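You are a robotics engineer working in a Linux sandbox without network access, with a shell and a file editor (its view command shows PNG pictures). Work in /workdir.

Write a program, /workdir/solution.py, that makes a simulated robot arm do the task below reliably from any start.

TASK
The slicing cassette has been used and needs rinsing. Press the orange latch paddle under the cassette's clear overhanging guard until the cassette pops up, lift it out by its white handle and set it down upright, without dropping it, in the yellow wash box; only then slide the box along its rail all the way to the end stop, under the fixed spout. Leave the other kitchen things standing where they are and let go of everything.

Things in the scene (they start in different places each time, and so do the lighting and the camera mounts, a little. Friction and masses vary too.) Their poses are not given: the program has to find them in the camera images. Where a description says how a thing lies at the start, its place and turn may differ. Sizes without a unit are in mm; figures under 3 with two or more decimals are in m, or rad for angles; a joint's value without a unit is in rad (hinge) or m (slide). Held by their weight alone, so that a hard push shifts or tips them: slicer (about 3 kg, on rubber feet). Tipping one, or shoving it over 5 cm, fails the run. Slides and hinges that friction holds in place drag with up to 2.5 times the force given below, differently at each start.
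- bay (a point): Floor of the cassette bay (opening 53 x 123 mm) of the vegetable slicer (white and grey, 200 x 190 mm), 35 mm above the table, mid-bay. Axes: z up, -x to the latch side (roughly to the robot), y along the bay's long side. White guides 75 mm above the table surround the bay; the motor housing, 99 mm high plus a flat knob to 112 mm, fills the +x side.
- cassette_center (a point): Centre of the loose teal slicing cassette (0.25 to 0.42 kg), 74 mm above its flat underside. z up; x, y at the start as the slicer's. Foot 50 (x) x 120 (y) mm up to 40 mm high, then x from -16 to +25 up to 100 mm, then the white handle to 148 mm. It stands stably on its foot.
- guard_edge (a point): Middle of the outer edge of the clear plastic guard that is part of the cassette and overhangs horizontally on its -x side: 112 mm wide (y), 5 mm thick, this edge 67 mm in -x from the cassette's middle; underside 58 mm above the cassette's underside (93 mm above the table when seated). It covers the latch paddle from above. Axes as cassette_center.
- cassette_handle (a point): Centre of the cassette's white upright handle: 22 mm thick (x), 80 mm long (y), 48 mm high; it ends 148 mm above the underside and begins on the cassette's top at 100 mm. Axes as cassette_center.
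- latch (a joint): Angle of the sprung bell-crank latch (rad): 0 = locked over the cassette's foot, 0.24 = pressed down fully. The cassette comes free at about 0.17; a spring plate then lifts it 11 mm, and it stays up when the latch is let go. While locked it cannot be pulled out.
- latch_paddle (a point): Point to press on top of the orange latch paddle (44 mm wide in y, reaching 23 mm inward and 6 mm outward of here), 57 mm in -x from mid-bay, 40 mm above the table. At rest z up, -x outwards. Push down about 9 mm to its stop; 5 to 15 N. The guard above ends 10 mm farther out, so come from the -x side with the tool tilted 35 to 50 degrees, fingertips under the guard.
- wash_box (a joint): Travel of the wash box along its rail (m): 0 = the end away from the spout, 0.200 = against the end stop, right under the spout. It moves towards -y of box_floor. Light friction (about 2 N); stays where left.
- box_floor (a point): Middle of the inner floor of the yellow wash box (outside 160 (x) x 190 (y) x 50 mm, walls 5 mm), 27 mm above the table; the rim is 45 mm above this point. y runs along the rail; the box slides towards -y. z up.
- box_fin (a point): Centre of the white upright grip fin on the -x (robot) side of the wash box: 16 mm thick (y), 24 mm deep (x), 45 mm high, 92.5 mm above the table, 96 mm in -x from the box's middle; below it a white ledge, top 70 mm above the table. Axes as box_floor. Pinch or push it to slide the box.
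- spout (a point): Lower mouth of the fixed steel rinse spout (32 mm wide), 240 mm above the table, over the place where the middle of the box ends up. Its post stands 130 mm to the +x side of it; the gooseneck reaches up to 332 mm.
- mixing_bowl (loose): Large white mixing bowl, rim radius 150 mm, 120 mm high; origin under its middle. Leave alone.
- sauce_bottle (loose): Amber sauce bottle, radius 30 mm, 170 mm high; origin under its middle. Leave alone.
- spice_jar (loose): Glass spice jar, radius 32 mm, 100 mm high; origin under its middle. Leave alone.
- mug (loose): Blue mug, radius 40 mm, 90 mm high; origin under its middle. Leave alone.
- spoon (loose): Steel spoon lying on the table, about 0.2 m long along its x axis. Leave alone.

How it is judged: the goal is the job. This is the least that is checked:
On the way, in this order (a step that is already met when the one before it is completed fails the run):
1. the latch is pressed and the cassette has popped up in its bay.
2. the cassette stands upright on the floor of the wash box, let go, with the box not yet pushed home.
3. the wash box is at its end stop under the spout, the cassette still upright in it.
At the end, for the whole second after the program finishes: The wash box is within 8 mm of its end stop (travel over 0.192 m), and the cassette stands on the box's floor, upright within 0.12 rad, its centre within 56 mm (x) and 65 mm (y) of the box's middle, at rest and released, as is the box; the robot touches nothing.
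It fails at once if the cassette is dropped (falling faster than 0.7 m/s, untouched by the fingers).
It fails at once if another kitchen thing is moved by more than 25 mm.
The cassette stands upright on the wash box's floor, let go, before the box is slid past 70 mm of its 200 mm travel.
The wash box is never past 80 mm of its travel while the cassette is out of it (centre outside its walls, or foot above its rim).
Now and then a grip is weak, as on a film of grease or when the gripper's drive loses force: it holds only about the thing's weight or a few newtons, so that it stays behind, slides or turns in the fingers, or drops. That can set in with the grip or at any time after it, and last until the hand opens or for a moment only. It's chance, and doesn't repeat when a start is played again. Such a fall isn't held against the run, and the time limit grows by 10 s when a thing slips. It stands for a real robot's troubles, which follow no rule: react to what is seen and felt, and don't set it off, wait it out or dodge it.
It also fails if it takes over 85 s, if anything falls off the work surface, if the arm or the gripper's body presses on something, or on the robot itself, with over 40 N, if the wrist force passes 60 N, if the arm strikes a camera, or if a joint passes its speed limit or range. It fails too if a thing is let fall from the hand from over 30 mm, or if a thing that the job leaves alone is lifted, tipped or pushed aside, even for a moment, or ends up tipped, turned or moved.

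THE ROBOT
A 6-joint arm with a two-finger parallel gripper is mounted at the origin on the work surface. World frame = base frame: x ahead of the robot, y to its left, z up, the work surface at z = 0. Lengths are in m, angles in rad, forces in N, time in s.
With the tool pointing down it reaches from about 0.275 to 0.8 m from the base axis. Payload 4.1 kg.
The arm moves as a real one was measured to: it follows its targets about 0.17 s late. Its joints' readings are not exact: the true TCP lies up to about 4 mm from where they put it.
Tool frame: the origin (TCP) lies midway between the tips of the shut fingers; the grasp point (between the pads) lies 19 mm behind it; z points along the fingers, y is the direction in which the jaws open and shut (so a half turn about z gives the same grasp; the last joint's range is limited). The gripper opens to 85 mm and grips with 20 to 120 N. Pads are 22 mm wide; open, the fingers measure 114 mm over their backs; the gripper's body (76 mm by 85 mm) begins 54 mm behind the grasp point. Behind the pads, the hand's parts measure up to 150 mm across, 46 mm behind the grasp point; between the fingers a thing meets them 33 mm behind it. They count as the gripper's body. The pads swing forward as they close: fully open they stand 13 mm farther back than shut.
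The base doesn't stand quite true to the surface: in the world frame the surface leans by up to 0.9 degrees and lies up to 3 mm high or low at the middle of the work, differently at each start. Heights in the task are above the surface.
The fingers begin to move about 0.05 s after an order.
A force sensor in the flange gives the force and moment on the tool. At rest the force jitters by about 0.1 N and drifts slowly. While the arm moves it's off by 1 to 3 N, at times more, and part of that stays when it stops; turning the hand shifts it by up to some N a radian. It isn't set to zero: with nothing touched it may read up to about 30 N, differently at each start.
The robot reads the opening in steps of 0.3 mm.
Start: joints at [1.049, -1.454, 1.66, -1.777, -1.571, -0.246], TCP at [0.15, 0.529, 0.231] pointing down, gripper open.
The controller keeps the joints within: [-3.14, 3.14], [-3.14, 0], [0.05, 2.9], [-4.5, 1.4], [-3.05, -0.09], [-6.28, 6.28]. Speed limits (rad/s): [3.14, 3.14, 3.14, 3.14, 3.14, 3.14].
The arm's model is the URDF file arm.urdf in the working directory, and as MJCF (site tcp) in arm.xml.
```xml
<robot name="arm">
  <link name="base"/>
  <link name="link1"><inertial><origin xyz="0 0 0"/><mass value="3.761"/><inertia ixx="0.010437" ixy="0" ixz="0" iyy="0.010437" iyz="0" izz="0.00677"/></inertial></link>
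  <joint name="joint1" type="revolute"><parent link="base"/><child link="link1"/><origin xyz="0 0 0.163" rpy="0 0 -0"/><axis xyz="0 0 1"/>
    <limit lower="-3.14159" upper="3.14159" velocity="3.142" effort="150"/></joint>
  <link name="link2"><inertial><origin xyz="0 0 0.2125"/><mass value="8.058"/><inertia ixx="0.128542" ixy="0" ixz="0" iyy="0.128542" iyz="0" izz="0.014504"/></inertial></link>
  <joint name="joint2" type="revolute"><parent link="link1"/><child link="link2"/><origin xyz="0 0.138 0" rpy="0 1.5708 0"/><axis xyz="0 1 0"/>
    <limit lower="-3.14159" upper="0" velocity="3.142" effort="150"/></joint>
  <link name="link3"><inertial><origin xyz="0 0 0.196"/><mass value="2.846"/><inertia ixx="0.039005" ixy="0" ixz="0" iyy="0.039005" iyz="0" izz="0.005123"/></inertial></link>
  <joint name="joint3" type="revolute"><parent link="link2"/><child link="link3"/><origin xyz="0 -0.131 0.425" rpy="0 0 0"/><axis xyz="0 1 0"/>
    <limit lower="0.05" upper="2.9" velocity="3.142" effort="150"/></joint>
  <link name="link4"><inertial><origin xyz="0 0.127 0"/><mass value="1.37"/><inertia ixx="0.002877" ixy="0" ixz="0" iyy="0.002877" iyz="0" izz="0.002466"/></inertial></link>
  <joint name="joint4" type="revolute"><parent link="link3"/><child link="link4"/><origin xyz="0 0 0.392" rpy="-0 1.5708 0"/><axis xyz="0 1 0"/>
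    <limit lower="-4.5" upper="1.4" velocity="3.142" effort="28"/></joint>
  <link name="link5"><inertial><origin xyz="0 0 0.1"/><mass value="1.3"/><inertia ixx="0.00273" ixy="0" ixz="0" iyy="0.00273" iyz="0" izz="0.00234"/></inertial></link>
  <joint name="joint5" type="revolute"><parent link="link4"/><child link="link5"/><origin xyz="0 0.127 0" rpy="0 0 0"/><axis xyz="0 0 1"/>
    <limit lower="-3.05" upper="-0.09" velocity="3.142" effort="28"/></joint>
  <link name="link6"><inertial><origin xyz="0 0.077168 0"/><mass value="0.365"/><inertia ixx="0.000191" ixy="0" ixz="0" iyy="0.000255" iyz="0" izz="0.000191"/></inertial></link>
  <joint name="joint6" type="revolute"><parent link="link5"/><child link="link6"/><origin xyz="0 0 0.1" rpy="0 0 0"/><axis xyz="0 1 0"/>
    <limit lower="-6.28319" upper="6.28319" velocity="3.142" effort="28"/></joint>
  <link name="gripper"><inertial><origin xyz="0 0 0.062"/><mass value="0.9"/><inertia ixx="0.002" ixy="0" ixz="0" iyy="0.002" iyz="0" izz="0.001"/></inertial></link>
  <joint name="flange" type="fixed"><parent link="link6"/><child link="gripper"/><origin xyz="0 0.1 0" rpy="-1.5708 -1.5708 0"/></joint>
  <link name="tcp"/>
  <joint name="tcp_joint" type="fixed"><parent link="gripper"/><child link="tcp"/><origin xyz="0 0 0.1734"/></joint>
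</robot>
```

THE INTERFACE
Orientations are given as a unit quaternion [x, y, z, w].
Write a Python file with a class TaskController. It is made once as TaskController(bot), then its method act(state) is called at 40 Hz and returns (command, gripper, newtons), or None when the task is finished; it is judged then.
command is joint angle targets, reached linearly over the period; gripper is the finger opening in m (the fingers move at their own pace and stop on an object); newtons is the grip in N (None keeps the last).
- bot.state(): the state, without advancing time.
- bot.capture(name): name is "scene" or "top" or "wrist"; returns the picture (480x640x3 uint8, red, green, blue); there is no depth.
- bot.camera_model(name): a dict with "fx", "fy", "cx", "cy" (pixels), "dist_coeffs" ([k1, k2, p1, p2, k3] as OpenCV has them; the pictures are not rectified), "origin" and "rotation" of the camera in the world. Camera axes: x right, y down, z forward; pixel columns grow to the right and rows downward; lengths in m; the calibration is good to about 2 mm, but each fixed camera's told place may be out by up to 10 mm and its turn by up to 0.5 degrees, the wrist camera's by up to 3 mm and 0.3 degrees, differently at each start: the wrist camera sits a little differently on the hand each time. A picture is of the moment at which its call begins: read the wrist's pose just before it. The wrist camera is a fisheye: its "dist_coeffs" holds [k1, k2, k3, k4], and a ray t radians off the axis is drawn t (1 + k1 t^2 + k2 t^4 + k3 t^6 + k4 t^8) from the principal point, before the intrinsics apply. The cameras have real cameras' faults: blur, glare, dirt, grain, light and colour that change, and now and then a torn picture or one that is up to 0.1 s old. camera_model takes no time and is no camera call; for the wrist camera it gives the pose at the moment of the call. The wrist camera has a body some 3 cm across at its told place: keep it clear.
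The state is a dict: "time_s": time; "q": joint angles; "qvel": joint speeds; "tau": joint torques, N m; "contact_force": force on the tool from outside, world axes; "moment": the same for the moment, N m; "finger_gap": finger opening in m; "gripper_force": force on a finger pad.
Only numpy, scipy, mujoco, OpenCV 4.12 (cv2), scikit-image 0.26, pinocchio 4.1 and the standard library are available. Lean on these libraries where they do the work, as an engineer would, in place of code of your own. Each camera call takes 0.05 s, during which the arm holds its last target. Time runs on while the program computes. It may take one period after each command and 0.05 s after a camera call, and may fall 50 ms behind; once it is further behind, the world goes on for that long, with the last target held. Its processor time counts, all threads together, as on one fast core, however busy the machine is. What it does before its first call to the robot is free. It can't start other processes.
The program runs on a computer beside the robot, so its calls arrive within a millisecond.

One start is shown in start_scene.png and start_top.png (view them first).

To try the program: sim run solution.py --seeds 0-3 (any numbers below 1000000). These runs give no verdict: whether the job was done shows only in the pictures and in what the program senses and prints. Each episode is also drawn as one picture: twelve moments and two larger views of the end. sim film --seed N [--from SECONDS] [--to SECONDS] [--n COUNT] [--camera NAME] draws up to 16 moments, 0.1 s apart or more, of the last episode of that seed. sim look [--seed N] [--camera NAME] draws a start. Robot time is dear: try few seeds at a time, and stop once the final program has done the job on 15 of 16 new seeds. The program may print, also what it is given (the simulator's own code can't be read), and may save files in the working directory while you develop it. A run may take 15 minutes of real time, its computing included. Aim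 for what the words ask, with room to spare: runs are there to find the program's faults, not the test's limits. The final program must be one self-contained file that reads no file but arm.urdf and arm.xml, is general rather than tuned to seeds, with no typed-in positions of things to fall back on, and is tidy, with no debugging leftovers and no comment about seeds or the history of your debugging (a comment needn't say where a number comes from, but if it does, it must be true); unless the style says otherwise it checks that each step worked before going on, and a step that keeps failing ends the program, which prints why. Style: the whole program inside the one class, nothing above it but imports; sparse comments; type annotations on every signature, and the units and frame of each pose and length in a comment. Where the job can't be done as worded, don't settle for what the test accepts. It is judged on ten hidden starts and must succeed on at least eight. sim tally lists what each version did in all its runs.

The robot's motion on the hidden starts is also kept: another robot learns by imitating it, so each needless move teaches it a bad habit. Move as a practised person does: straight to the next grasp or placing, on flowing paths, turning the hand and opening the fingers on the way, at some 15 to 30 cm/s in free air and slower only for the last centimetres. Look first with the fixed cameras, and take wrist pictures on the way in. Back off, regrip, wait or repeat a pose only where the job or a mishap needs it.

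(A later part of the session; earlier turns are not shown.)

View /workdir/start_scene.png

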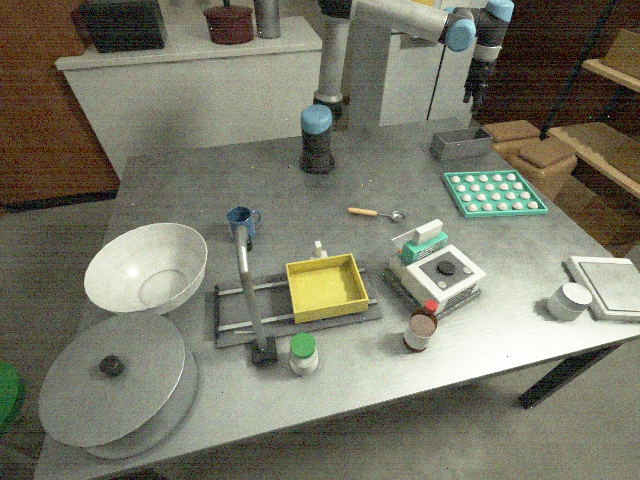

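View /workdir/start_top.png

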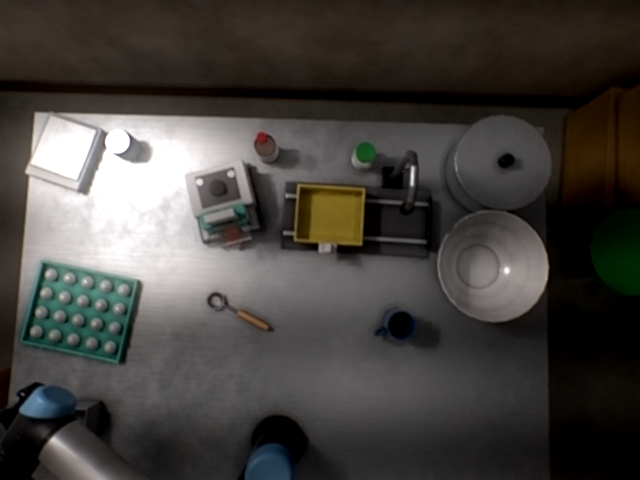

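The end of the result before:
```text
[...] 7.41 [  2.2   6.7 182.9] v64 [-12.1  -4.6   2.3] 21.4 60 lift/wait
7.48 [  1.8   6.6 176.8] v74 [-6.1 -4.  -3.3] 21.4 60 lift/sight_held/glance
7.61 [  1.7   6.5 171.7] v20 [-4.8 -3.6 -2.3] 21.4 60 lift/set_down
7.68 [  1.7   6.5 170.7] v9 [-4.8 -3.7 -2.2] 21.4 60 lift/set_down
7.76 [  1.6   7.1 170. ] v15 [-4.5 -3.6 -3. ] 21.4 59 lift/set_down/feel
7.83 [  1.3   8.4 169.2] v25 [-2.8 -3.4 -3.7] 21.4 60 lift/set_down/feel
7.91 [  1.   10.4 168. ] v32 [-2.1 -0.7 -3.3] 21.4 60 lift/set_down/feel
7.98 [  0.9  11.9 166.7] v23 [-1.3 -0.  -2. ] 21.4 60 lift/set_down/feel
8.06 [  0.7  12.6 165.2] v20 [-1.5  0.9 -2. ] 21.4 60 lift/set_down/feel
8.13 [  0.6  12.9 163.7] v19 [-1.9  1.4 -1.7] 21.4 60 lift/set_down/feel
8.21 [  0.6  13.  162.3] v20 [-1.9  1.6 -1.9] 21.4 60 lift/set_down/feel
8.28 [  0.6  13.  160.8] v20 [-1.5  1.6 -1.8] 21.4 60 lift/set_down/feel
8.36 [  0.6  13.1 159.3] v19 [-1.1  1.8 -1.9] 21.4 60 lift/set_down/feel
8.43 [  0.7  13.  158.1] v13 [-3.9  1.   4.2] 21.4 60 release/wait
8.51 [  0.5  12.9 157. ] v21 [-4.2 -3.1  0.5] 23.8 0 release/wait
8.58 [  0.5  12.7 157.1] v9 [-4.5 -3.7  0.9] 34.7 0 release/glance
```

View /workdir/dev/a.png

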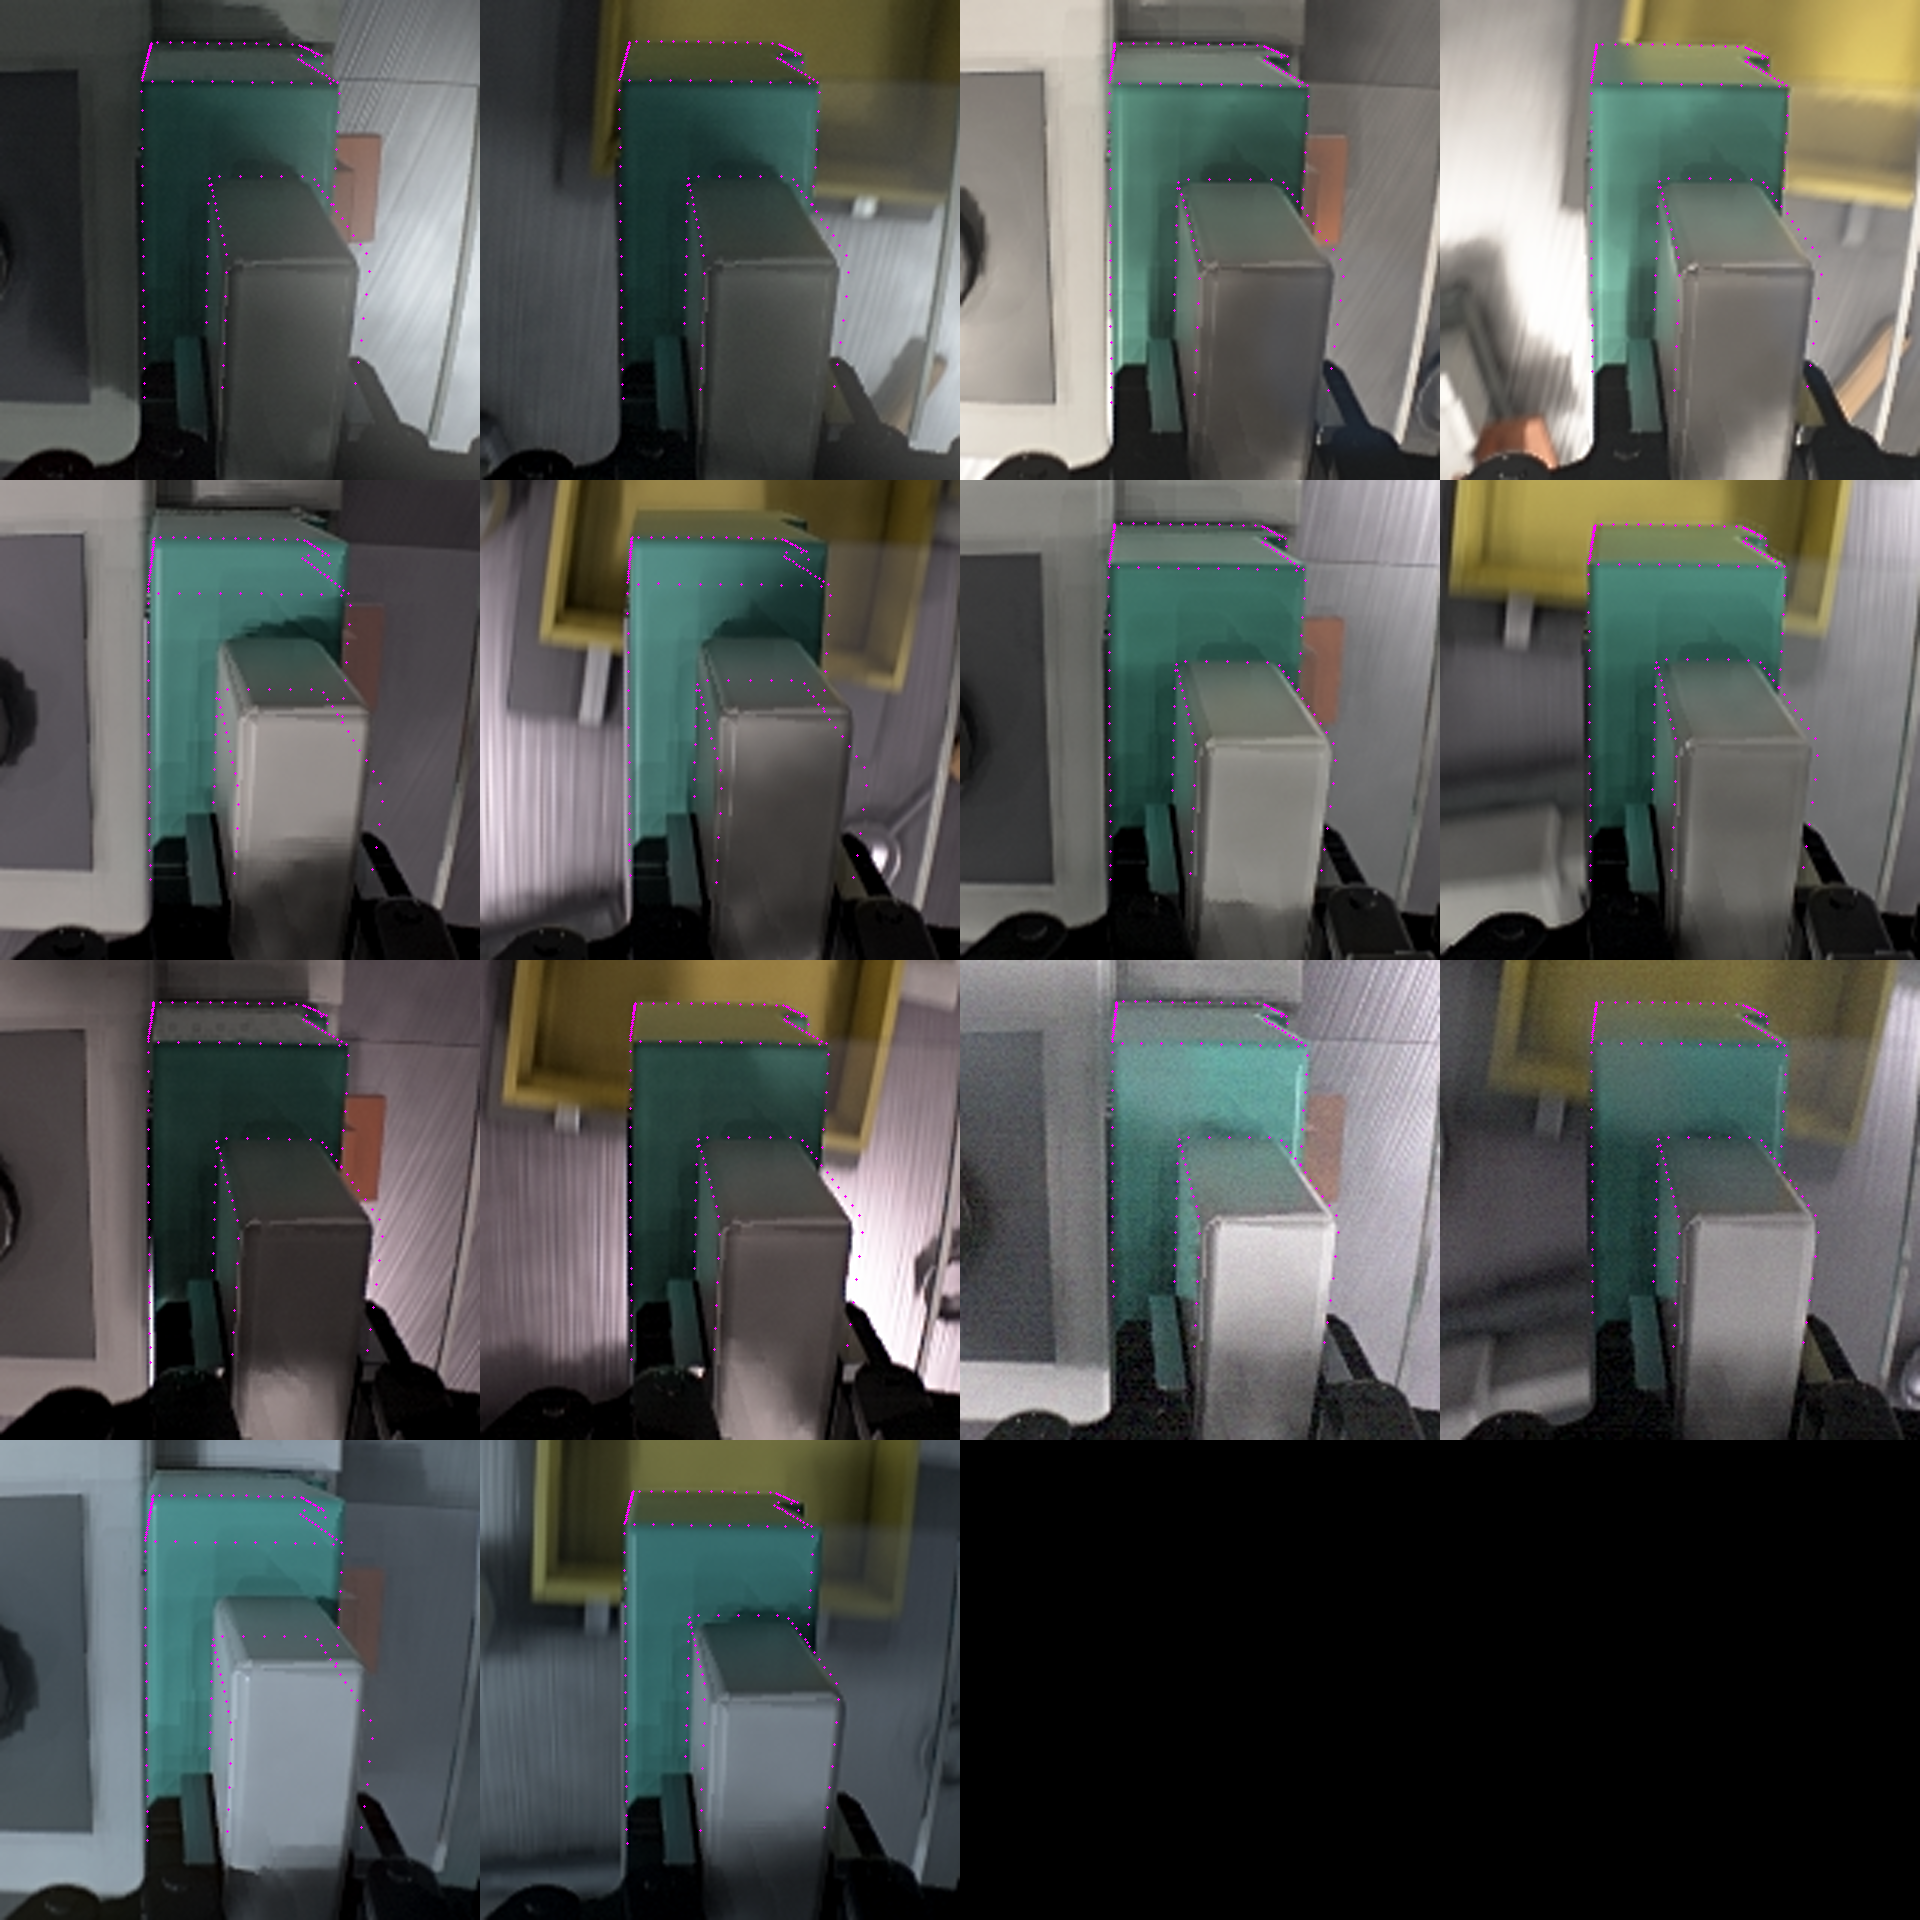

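```bash
cd /workdir; PYTHONPATH=dev python3 - <<'E'
from ed import *
func("paint",'''
    def paint(self, colour: np.ndarray, facing: np.ndarray) -> np.ndarray:
        """Expected brightness and hue of what `cast` met; an edge-on face mostly mirrors its surroundings."""
        own = np.where(facing < 0.22, 0.3, 1.0).astype(np.float32)[:, None]
        return (own * self.PALETTE[colour] + (1 - own) * self.PALETTE[self.UNKNOWN]) @ self.OPPONENT.T
''')
func("outline",'''
    def outline(self, view: SimpleNamespace, shape: SimpleNamespace, pose: np.ndarray,
                others: Sequence[tuple]) -> Optional[tuple]:
        """Visible edges: points (m, own frame), normals in the picture and the colour change across them."""
        bodies = [(shape, pose), *others, *view.hand]
        world, tangents = self.transform(pose, shape.points), shape.tangents @ pose[:3, :3].T
        distance = np.linalg.norm(world - view.frame[:3, 3], axis=1)
        sight = (world - view.frame[:3, 3]) / distance[:, None]
        pixels, slope = self.project(view, world)
        seen = self.cast(view, sight, bodies)[0] > distance - 0.001
        seen &= np.all((pixels > 5) & (pixels < (634, 474)), axis=1)
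        # Thin out foreshortened edges, so that each counts by its length in the picture.
        seen &= np.arange(len(seen)) * 0.618 % 1 < np.linalg.norm(np.cross(sight, tangents), axis=1)
        if not seen.any():
            return None
        along = np.einsum("nij,nj->ni", slope[seen], tangents[seen])
        normals = along[:, ::-1] * (1, -1) / np.linalg.norm(along, axis=1, keepdims=True)
        behind, ahead = (self.cast(view, self.rays(view, pixels[seen] + side * normals), bodies)[1:]
                         for side in (-1, 1))
        change = self.paint(*ahead) - self.paint(*behind)
        edge = np.linalg.norm(change, axis=1) > 21
        if view.fisheye:  # only the wrist camera is near enough to make out creases
            edge |= (behind[0] == ahead[0]) & (np.abs(behind[1] - ahead[1]) > 0.1)
        if edge.sum() < 20:
            return None
        # Hue survives glare and shadow better than brightness does.
        change[np.abs(change[:, 1:]).sum(axis=1) > 10, 0] = 0
        change /= np.maximum(np.linalg.norm(change, axis=1, keepdims=True), 21)
        return shape.points[seen][edge], normals[edge], change[edge]
''')
rep("self.paint(view, rays, [(shape, pose)])","self.paint(*self.cast(view, rays, [(shape, pose)])[1:])")
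rep('''        profile = np.einsum("nkc,nc->nk", strips, change)
        return np.maximum(gaussian_filter1d(profile, 0.9 / pitch, order=1, mode="nearest") / pitch, 0)
''','''        profiles = np.stack([np.einsum("nkc,nc->nk", strips, change), strips[..., 0]])
        expected, shade = gaussian_filter1d(profiles, 0.9 / pitch, order=1, mode="nearest") / pitch
        return np.maximum(expected, 0) + 0.3 * np.abs(shade)
''')
rep("How strongly the expected change shows","How strongly an edge shows")
E
cat > dev/t4.py <<'E'
from u import *;from solution import TaskController as T
v=T(Fake(load(0)));bad=[];rng=np.random.default_rng(0)
for s in range(1,8):
    d=run(s);v.slicer=d['slicer'];v.box=[f[3] for f in d['fits'] if f[1]=='box_shape'][3]
    c=[f[3] for f in d['fits'] if f[0]==7][0];print(s,ps(c))
    for i in (8,9,10):
        w=getview(v,d,i);p,q=v.fit(w,v.cassette_shape,c,(.003,.003,.003,.008,.008,.015),v.fixtures());print('   ',ps(p),'%.2f'%q)
        for k in range(3): bad.append(v.fit(w,v.cassette_shape,c@v.pose((rng.choice([-.08,.08]),-.05*k,0.02)),(0.004, 0.004, 0.006, 0.03, 0.03, 0.03),v.fixtures())[1])
    held=np.linalg.inv(v.hand((0,0,.108),spin=np.pi/2))
    for i in ((11,12,13,14) if s<7 else (11,12,17,18,19,20)):
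        w=getview(v,d,i);o=[]
        for dz in (0,-.015):
            p,q=v.fit(w,v.cassette_shape,w.tool@held@v.pose((0,0,-dz)),(0.002, 0.004, 0.01, 0.02, 0.01, 0.005),v.fixtures());o.append('%s %.2f'%(ps(np.linalg.inv(p)@w.tool@np.linalg.inv(v.hand((0,0,0),spin=np.pi/2))),q))
        print('     held',*o)
print(np.sort(bad).round(2))
for s in range(24):
    v=T(Fake(load(s)));f=v.fit;q=[]
    def g(*a): r=f(*a);q.append(round(r[1],2));return r
    v.fit=g;list(v.survey());print(s,ps(v.slicer),q,round(v.way,3))
E
OMP_NUM_THREADS=1 python3 dev/t4.py
```

```text
1 [629.2 258.   41.1] [ 0.3  0.7 21.4]
    [634.2 258.4  42. ] [ 0.3  1.  21.4] 0.91
    [633.6 258.8  41. ] [ 0.2  1.  21.6] 0.71
    [633.8 258.2  40.6] [ 0.3  1.1 21.6] 0.67
     held [ -2.6   1.6 108.6] [-0.4 -0.5 -0. ] 0.67 [ -2.7   2.  106.3] [-0.6 -0.4 -0. ] 0.62
     held [ -3.6   1.2 108.4] [ 0.1 -0.6  0. ] 0.66 [ -3.5   2.  103.9] [-0.2 -0.4 -0. ] 0.72
     held [ -3.6   1.5 108.7] [-0.1 -0.5  0. ] 0.59 [ -3.7   1.7 106.7] [-0.2 -0.6  0. ] 0.64
     held [ -3.7   1.7 108.4] [-0.2 -0.6  0. ] 0.67 [ -3.7   1.9 107.2] [-0.3 -0.6 -0. ] 0.68
2 [654.5 216.1  43.9] [ 0.7 -0.8 25.4]
    [656.  219.7  44. ] [ 0.6 -0.4 25.9] 0.82
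    [656.1 219.7  44.7] [ 0.7 -0.7 26. ] 0.82
    [656.  219.6  44.6] [ 0.8 -0.7 26. ] 0.79
     held [ -0.8   1.1 106. ] [-0.4 -0.2 -0. ] 0.82 [ -0.9   1.5 104.4] [-0.6 -0.1 -0.1] 0.84
     held [ -0.7   1.2 106.2] [-0.1 -0.1 -0. ] 0.80 [ -0.7   1.6 104.8] [-0.3 -0.1 -0. ] 0.83
     held [ -0.8   0.6 107.2] [-0.  -0.2 -0. ] 0.64 [ -1.4   1.7 103.4] [-0.4 -0.2 -0. ] 0.75
     held [ -0.8   0.8 106.7] [-0.1 -0.3 -0. ] 0.83 [ -0.9   1.3 105.1] [-0.3 -0.2 -0. ] 0.89
3 [570.2 297.7  43.1] [ 0.  -0.7 22.7]
    [572.8 298.3  42.6] [ 0.1 -0.7 23.2] 0.85
    [572.1 298.   42.3] [ 0.  -0.5 23.2] 0.79
    [572.1 298.   42.3] [ 0.1 -0.6 23.1] 0.85
     held [ -0.7   6.  109.2] [-0.6 -0.2 -0. ] 0.78 [ -0.8   6.1 108.3] [-0.7 -0.2 -0. ] 0.75
     held [ -0.8   6.  109.4] [-0.5 -0.2 -0. ] 0.81 [ -0.9   6.2 108.2] [-0.6 -0.2 -0. ] 0.84
     held [ -1.    6.1 108.6] [-0.6 -0.2  0. ] 0.72 [ -1.2  -1.7 104.6] [-1.3 -0.1 -0. ] 0.59
     held [ -1.    6.2 107.9] [-0.6 -0.1  0. ] 0.78 [ -1.    6.4 106.9] [-0.6 -0.1 -0. ] 0.77
4 [659.9 254.1  42.4] [-0.3  0.5  9.8]
    [659.8 252.6  42.6] [-0.3  0.4 10.3] 0.94
    [660.4 252.7  42.8] [-0.3  0.7  9.8] 0.62
    [660.7 252.8  43.1] [-0.3  0.6  9.7] 0.58
     held [ -2.1   1.5 106.9] [-0.1 -0.4  0. ] 0.68 [ -2.1   1.6 105.5] [-0.3 -0.5  0. ] 0.70
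     held [ -2.    1.4 107.6] [-0.3 -0.3  0. ] 0.72 [ -2.2   1.6 105.5] [-0.3 -0.5  0. ] 0.75
     held [ -0.9   1.1 109.5] [-0.5 -0.2 -0. ] 0.78 [ -1.    1.5 107.7] [-0.7 -0.2 -0. ] 0.72
     held [ -1.    1.4 108.2] [-0.6 -0.2 -0. ] 0.72 [ -1.    1.5 107.1] [-0.7 -0.2 -0. ] 0.71
5 [632.5 324.6  48. ] [ 0.9 -0.3 21.8]
    [632.1 322.5  48.4] [ 0.9 -0.2 22. ] 0.93
    [632.2 322.7  46.7] [ 0.9 -0.2 22.1] 0.72
    [631.9 322.6  46.5] [ 1.  -0.1 22.3] 0.83
     held [ -1.2   1.9 105.2] [-0.2 -0.1 -0. ] 0.64 [ -1.5   2.2 103.4] [-0.6 -0.1 -0. ] 0.67
     held [ -0.4   1.4 109. ] [-0.3 -0.1 -0. ] 0.70 [ -1.4   2.1 103.8] [-0.5 -0.1 -0. ] 0.66
     held [ -0.5   1.4 109. ] [-0.2 -0.2  0. ] 0.70 [ -1.2   1.9 104.7] [-0.4 -0.1 -0. ] 0.73
     held [ -1.4   2.  104.1] [-0.4 -0.   0. ] 0.68 [ -1.5   2.2 103.2] [-0.5 -0.  -0. ] 0.69
6 [610.9 260.8  47.2] [ 0.2  0.4 20.1]
    [613.7 262.1  48.2] [ 0.3  0.5 20.4] 0.90
    [614.5 262.   47. ] [ 0.2  0.7 20.3] 0.68
    [613.5 261.6  46.9] [ 0.2  0.6 20.3] 0.72
     held [ -0.1   1.2 110.7] [-0.3 -0.1 -0. ] 0.75 [ -0.3   1.7 108.6] [-0.6 -0.1 -0. ] 0.67
     held [ -0.1   1.4 111. ] [-0.1 -0.1 -0. ] 0.85 [ -0.2   1.8 108.9] [-0.4 -0.  -0. ] 0.74
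     held [ -0.1   1.5 110.8] [-0.2 -0.1  0. ] 0.85 [ -0.1   1.9 108.8] [-0.4 -0.  -0. ] 0.79
     held [ -0.2   1.7 109.9] [-0.3 -0.1 -0. ] 0.80 [ -0.3   2.1 107.7] [-0.6  0.  -0. ] 0.74
7 [639.2 305.3  49.8] [ 0.1 -0.3  5.5]
    [642.8 304.4  48.2] [ 0.2 -0.2  6.2] 0.96
    [642.  304.6  48. ] [0.2 0.  6.2] 0.76
    [642.1 304.2  49.1] [ 0.1 -0.1  6.1] 0.80
     held [ -1.6   6.4 110.2] [-0.8 -0.4  0. ] 0.80 [ -1.6   6.5 109.7] [-0.6 -0.4 -0. ] 0.82
     held [ -1.6   6.4 110.5] [-0.7 -0.3  0. ] 0.81 [ -1.6   6.6 109.9] [-0.5 -0.4 -0. ] 0.80
     held [ -1.6   0.4 111.1] [-0.2 -0.3  0. ] 0.69 [ -1.7   0.7 108.9] [-0.7 -0.3  0. ] 0.75
     held [ -2.1  -0.  114.2] [-0.5 -0.3  0. ] 0.66 [ -1.9   0.9 107.6] [-1.6 -0.3 -0. ] 0.86
     held [ -1.7   0.5 111.5] [-0.9 -0.2  0. ] 0.64 [ -1.8   0.9 107.8] [-1.6 -0.4  0. ] 0.84
     held [ -1.8   0.6 109.6] [-1.5 -0.3 -0. ] 0.88 [ -1.8   0.9 107.8] [-1.7 -0.3 -0. ] 0.82
[0.03 0.04 0.05 0.05 0.05 0.05 0.06 0.06 0.07 0.07 0.08 0.08 0.09 0.1  0.1  0.1  0.11 0.11 0.12 0.12 0.12 0.12 0.12 0.12 0.12 0.13 0.14 0.14 0.14 0.15 0.15 0.16 0.16 0.16 0.16 0.16 0.16 0.17 0.17
 0.17 0.17 0.17 0.17 0.18 0.18 0.18 0.19 0.19 0.19 0.2  0.2  0.21 0.21 0.22 0.23 0.23 0.23 0.23 0.24 0.24 0.26 0.3  0.32]
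0 [632.1 328.9   0. ] [ 0.  -0.  -0.1] [0.78, 0.78, 0.6, 0.91, 0.91, 0.71] 0.161
1 [631.8 260.2  -0.1] [ 0.  -0.  22.1] [0.81, 0.82, 0.78, 0.74, 0.74, 0.74] 0.188
2 [659.9 221.5   0. ] [ 0.  -0.  27.1] [0.76, 0.77, 0.76, 0.7, 0.77, 0.97] 0.177
3 [573.  291.9  -0. ] [ 0.  -0.  24.5] [0.63, 0.63, 0.66, 0.87, 0.88, 0.76] 0.165
4 [651.1 255.4  -0. ] [ 0.  -0.  10.5] [0.7, 0.7, 0.8, 0.81, 0.8, 0.86] 0.18
5 [629.9 324.3   0. ] [ 0.  -0.  22.7] [0.84, 0.83, 0.76, 0.89, 0.89, 0.77] 0.192
6 [610.9 262.1   0. ] [ 0.   0.  21.8] [0.75, 0.74, 0.8, 0.73, 0.72, 0.73] 0.186
7 [635.6 311.    0. ] [ 0.  -0.   6.9] [0.7, 0.7, 0.78, 0.95, 0.95, 0.79] 0.187
8 [596.7 303.5  -0. ] [ 0.  -0.  22.6] [0.74, 0.75, 0.74, 0.61, 0.62, 0.98] 0.19
9 [609.8 314.5   0. ] [ 0.  -0.  24.8] [0.77, 0.78, 0.68, 0.76, 0.78, 0.9] 0.194
10 [601.3 165.1   0. ] [ 0.  -0.  18.3] [0.84, 0.84, 0.83, 0.8, 0.81, 0.97] 0.161
11 [482.3 188.7  -0.1] [-0.  -0.   1.2] [0.21, 0.19, 0.79, 0.79, 0.8, 0.62, 0.69, 0.94] 0.168
12 [552.2 412.3  -0. ] [ 0.  -0.   5.8] [0.79, 0.79, 0.67, 0.84, 0.83, 0.86] 0.192
13 [557.3 330.2  -0. ] [ 0.  -0.   7.6] [0.73, 0.72, 0.81, 0.92, 0.91, 0.96] 0.196
14 [603.8 235.5   0. ] [ 0.  -0.  24.6] [0.77, 0.77, 0.78, 0.94, 0.94, 1.0] 0.198
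15 [651.2 266.6  -0. ] [ 0.  -0.   2.7] [0.81, 0.82, 0.8, 0.79, 0.81, 0.85] 0.17
16 [569.3 173.8  -0. ] [ 0.  -0.  27.2] [0.77, 0.77, 0.79, 0.68, 0.69, 0.9] 0.183
17 [639.8 186.4   0. ] [ 0.  -0.  26.2] [0.84, 0.85, 0.7, 0.78, 0.78, 0.98] 0.158
18 [652.4 136.7  -0. ] [ 0.  -0.  11.9] [0.69, 0.7, 0.79, 0.83, 0.86, 0.82] 0.179
19 [656.6 213.2   0. ] [ 0. -0. 13.] [0.79, 0.78, 0.83, 0.86, 0.86, 0.9] 0.157
20 [520.7 250.2  -0. ] [ 0.  -0.  15.5] [0.78, 0.79, 0.78, 0.74, 0.73, 0.97] 0.186
21 [526.1 327.5  -0. ] [ 0.  -0.   2.3] [0.83, 0.88, 0.81, 0.91, 0.9, 0.81] 0.151
22 [550.  299.1  -0. ] [ 0.  -0.  18.7] [0.72, 0.7, 0.79, 0.94, 0.95, 0.97] 0.177
23 [623.  244.4   0. ] [ 0.  -0.   3.5] [0.78, 0.78, 0.85, 0.75, 0.73, 0.9] 0.198
```

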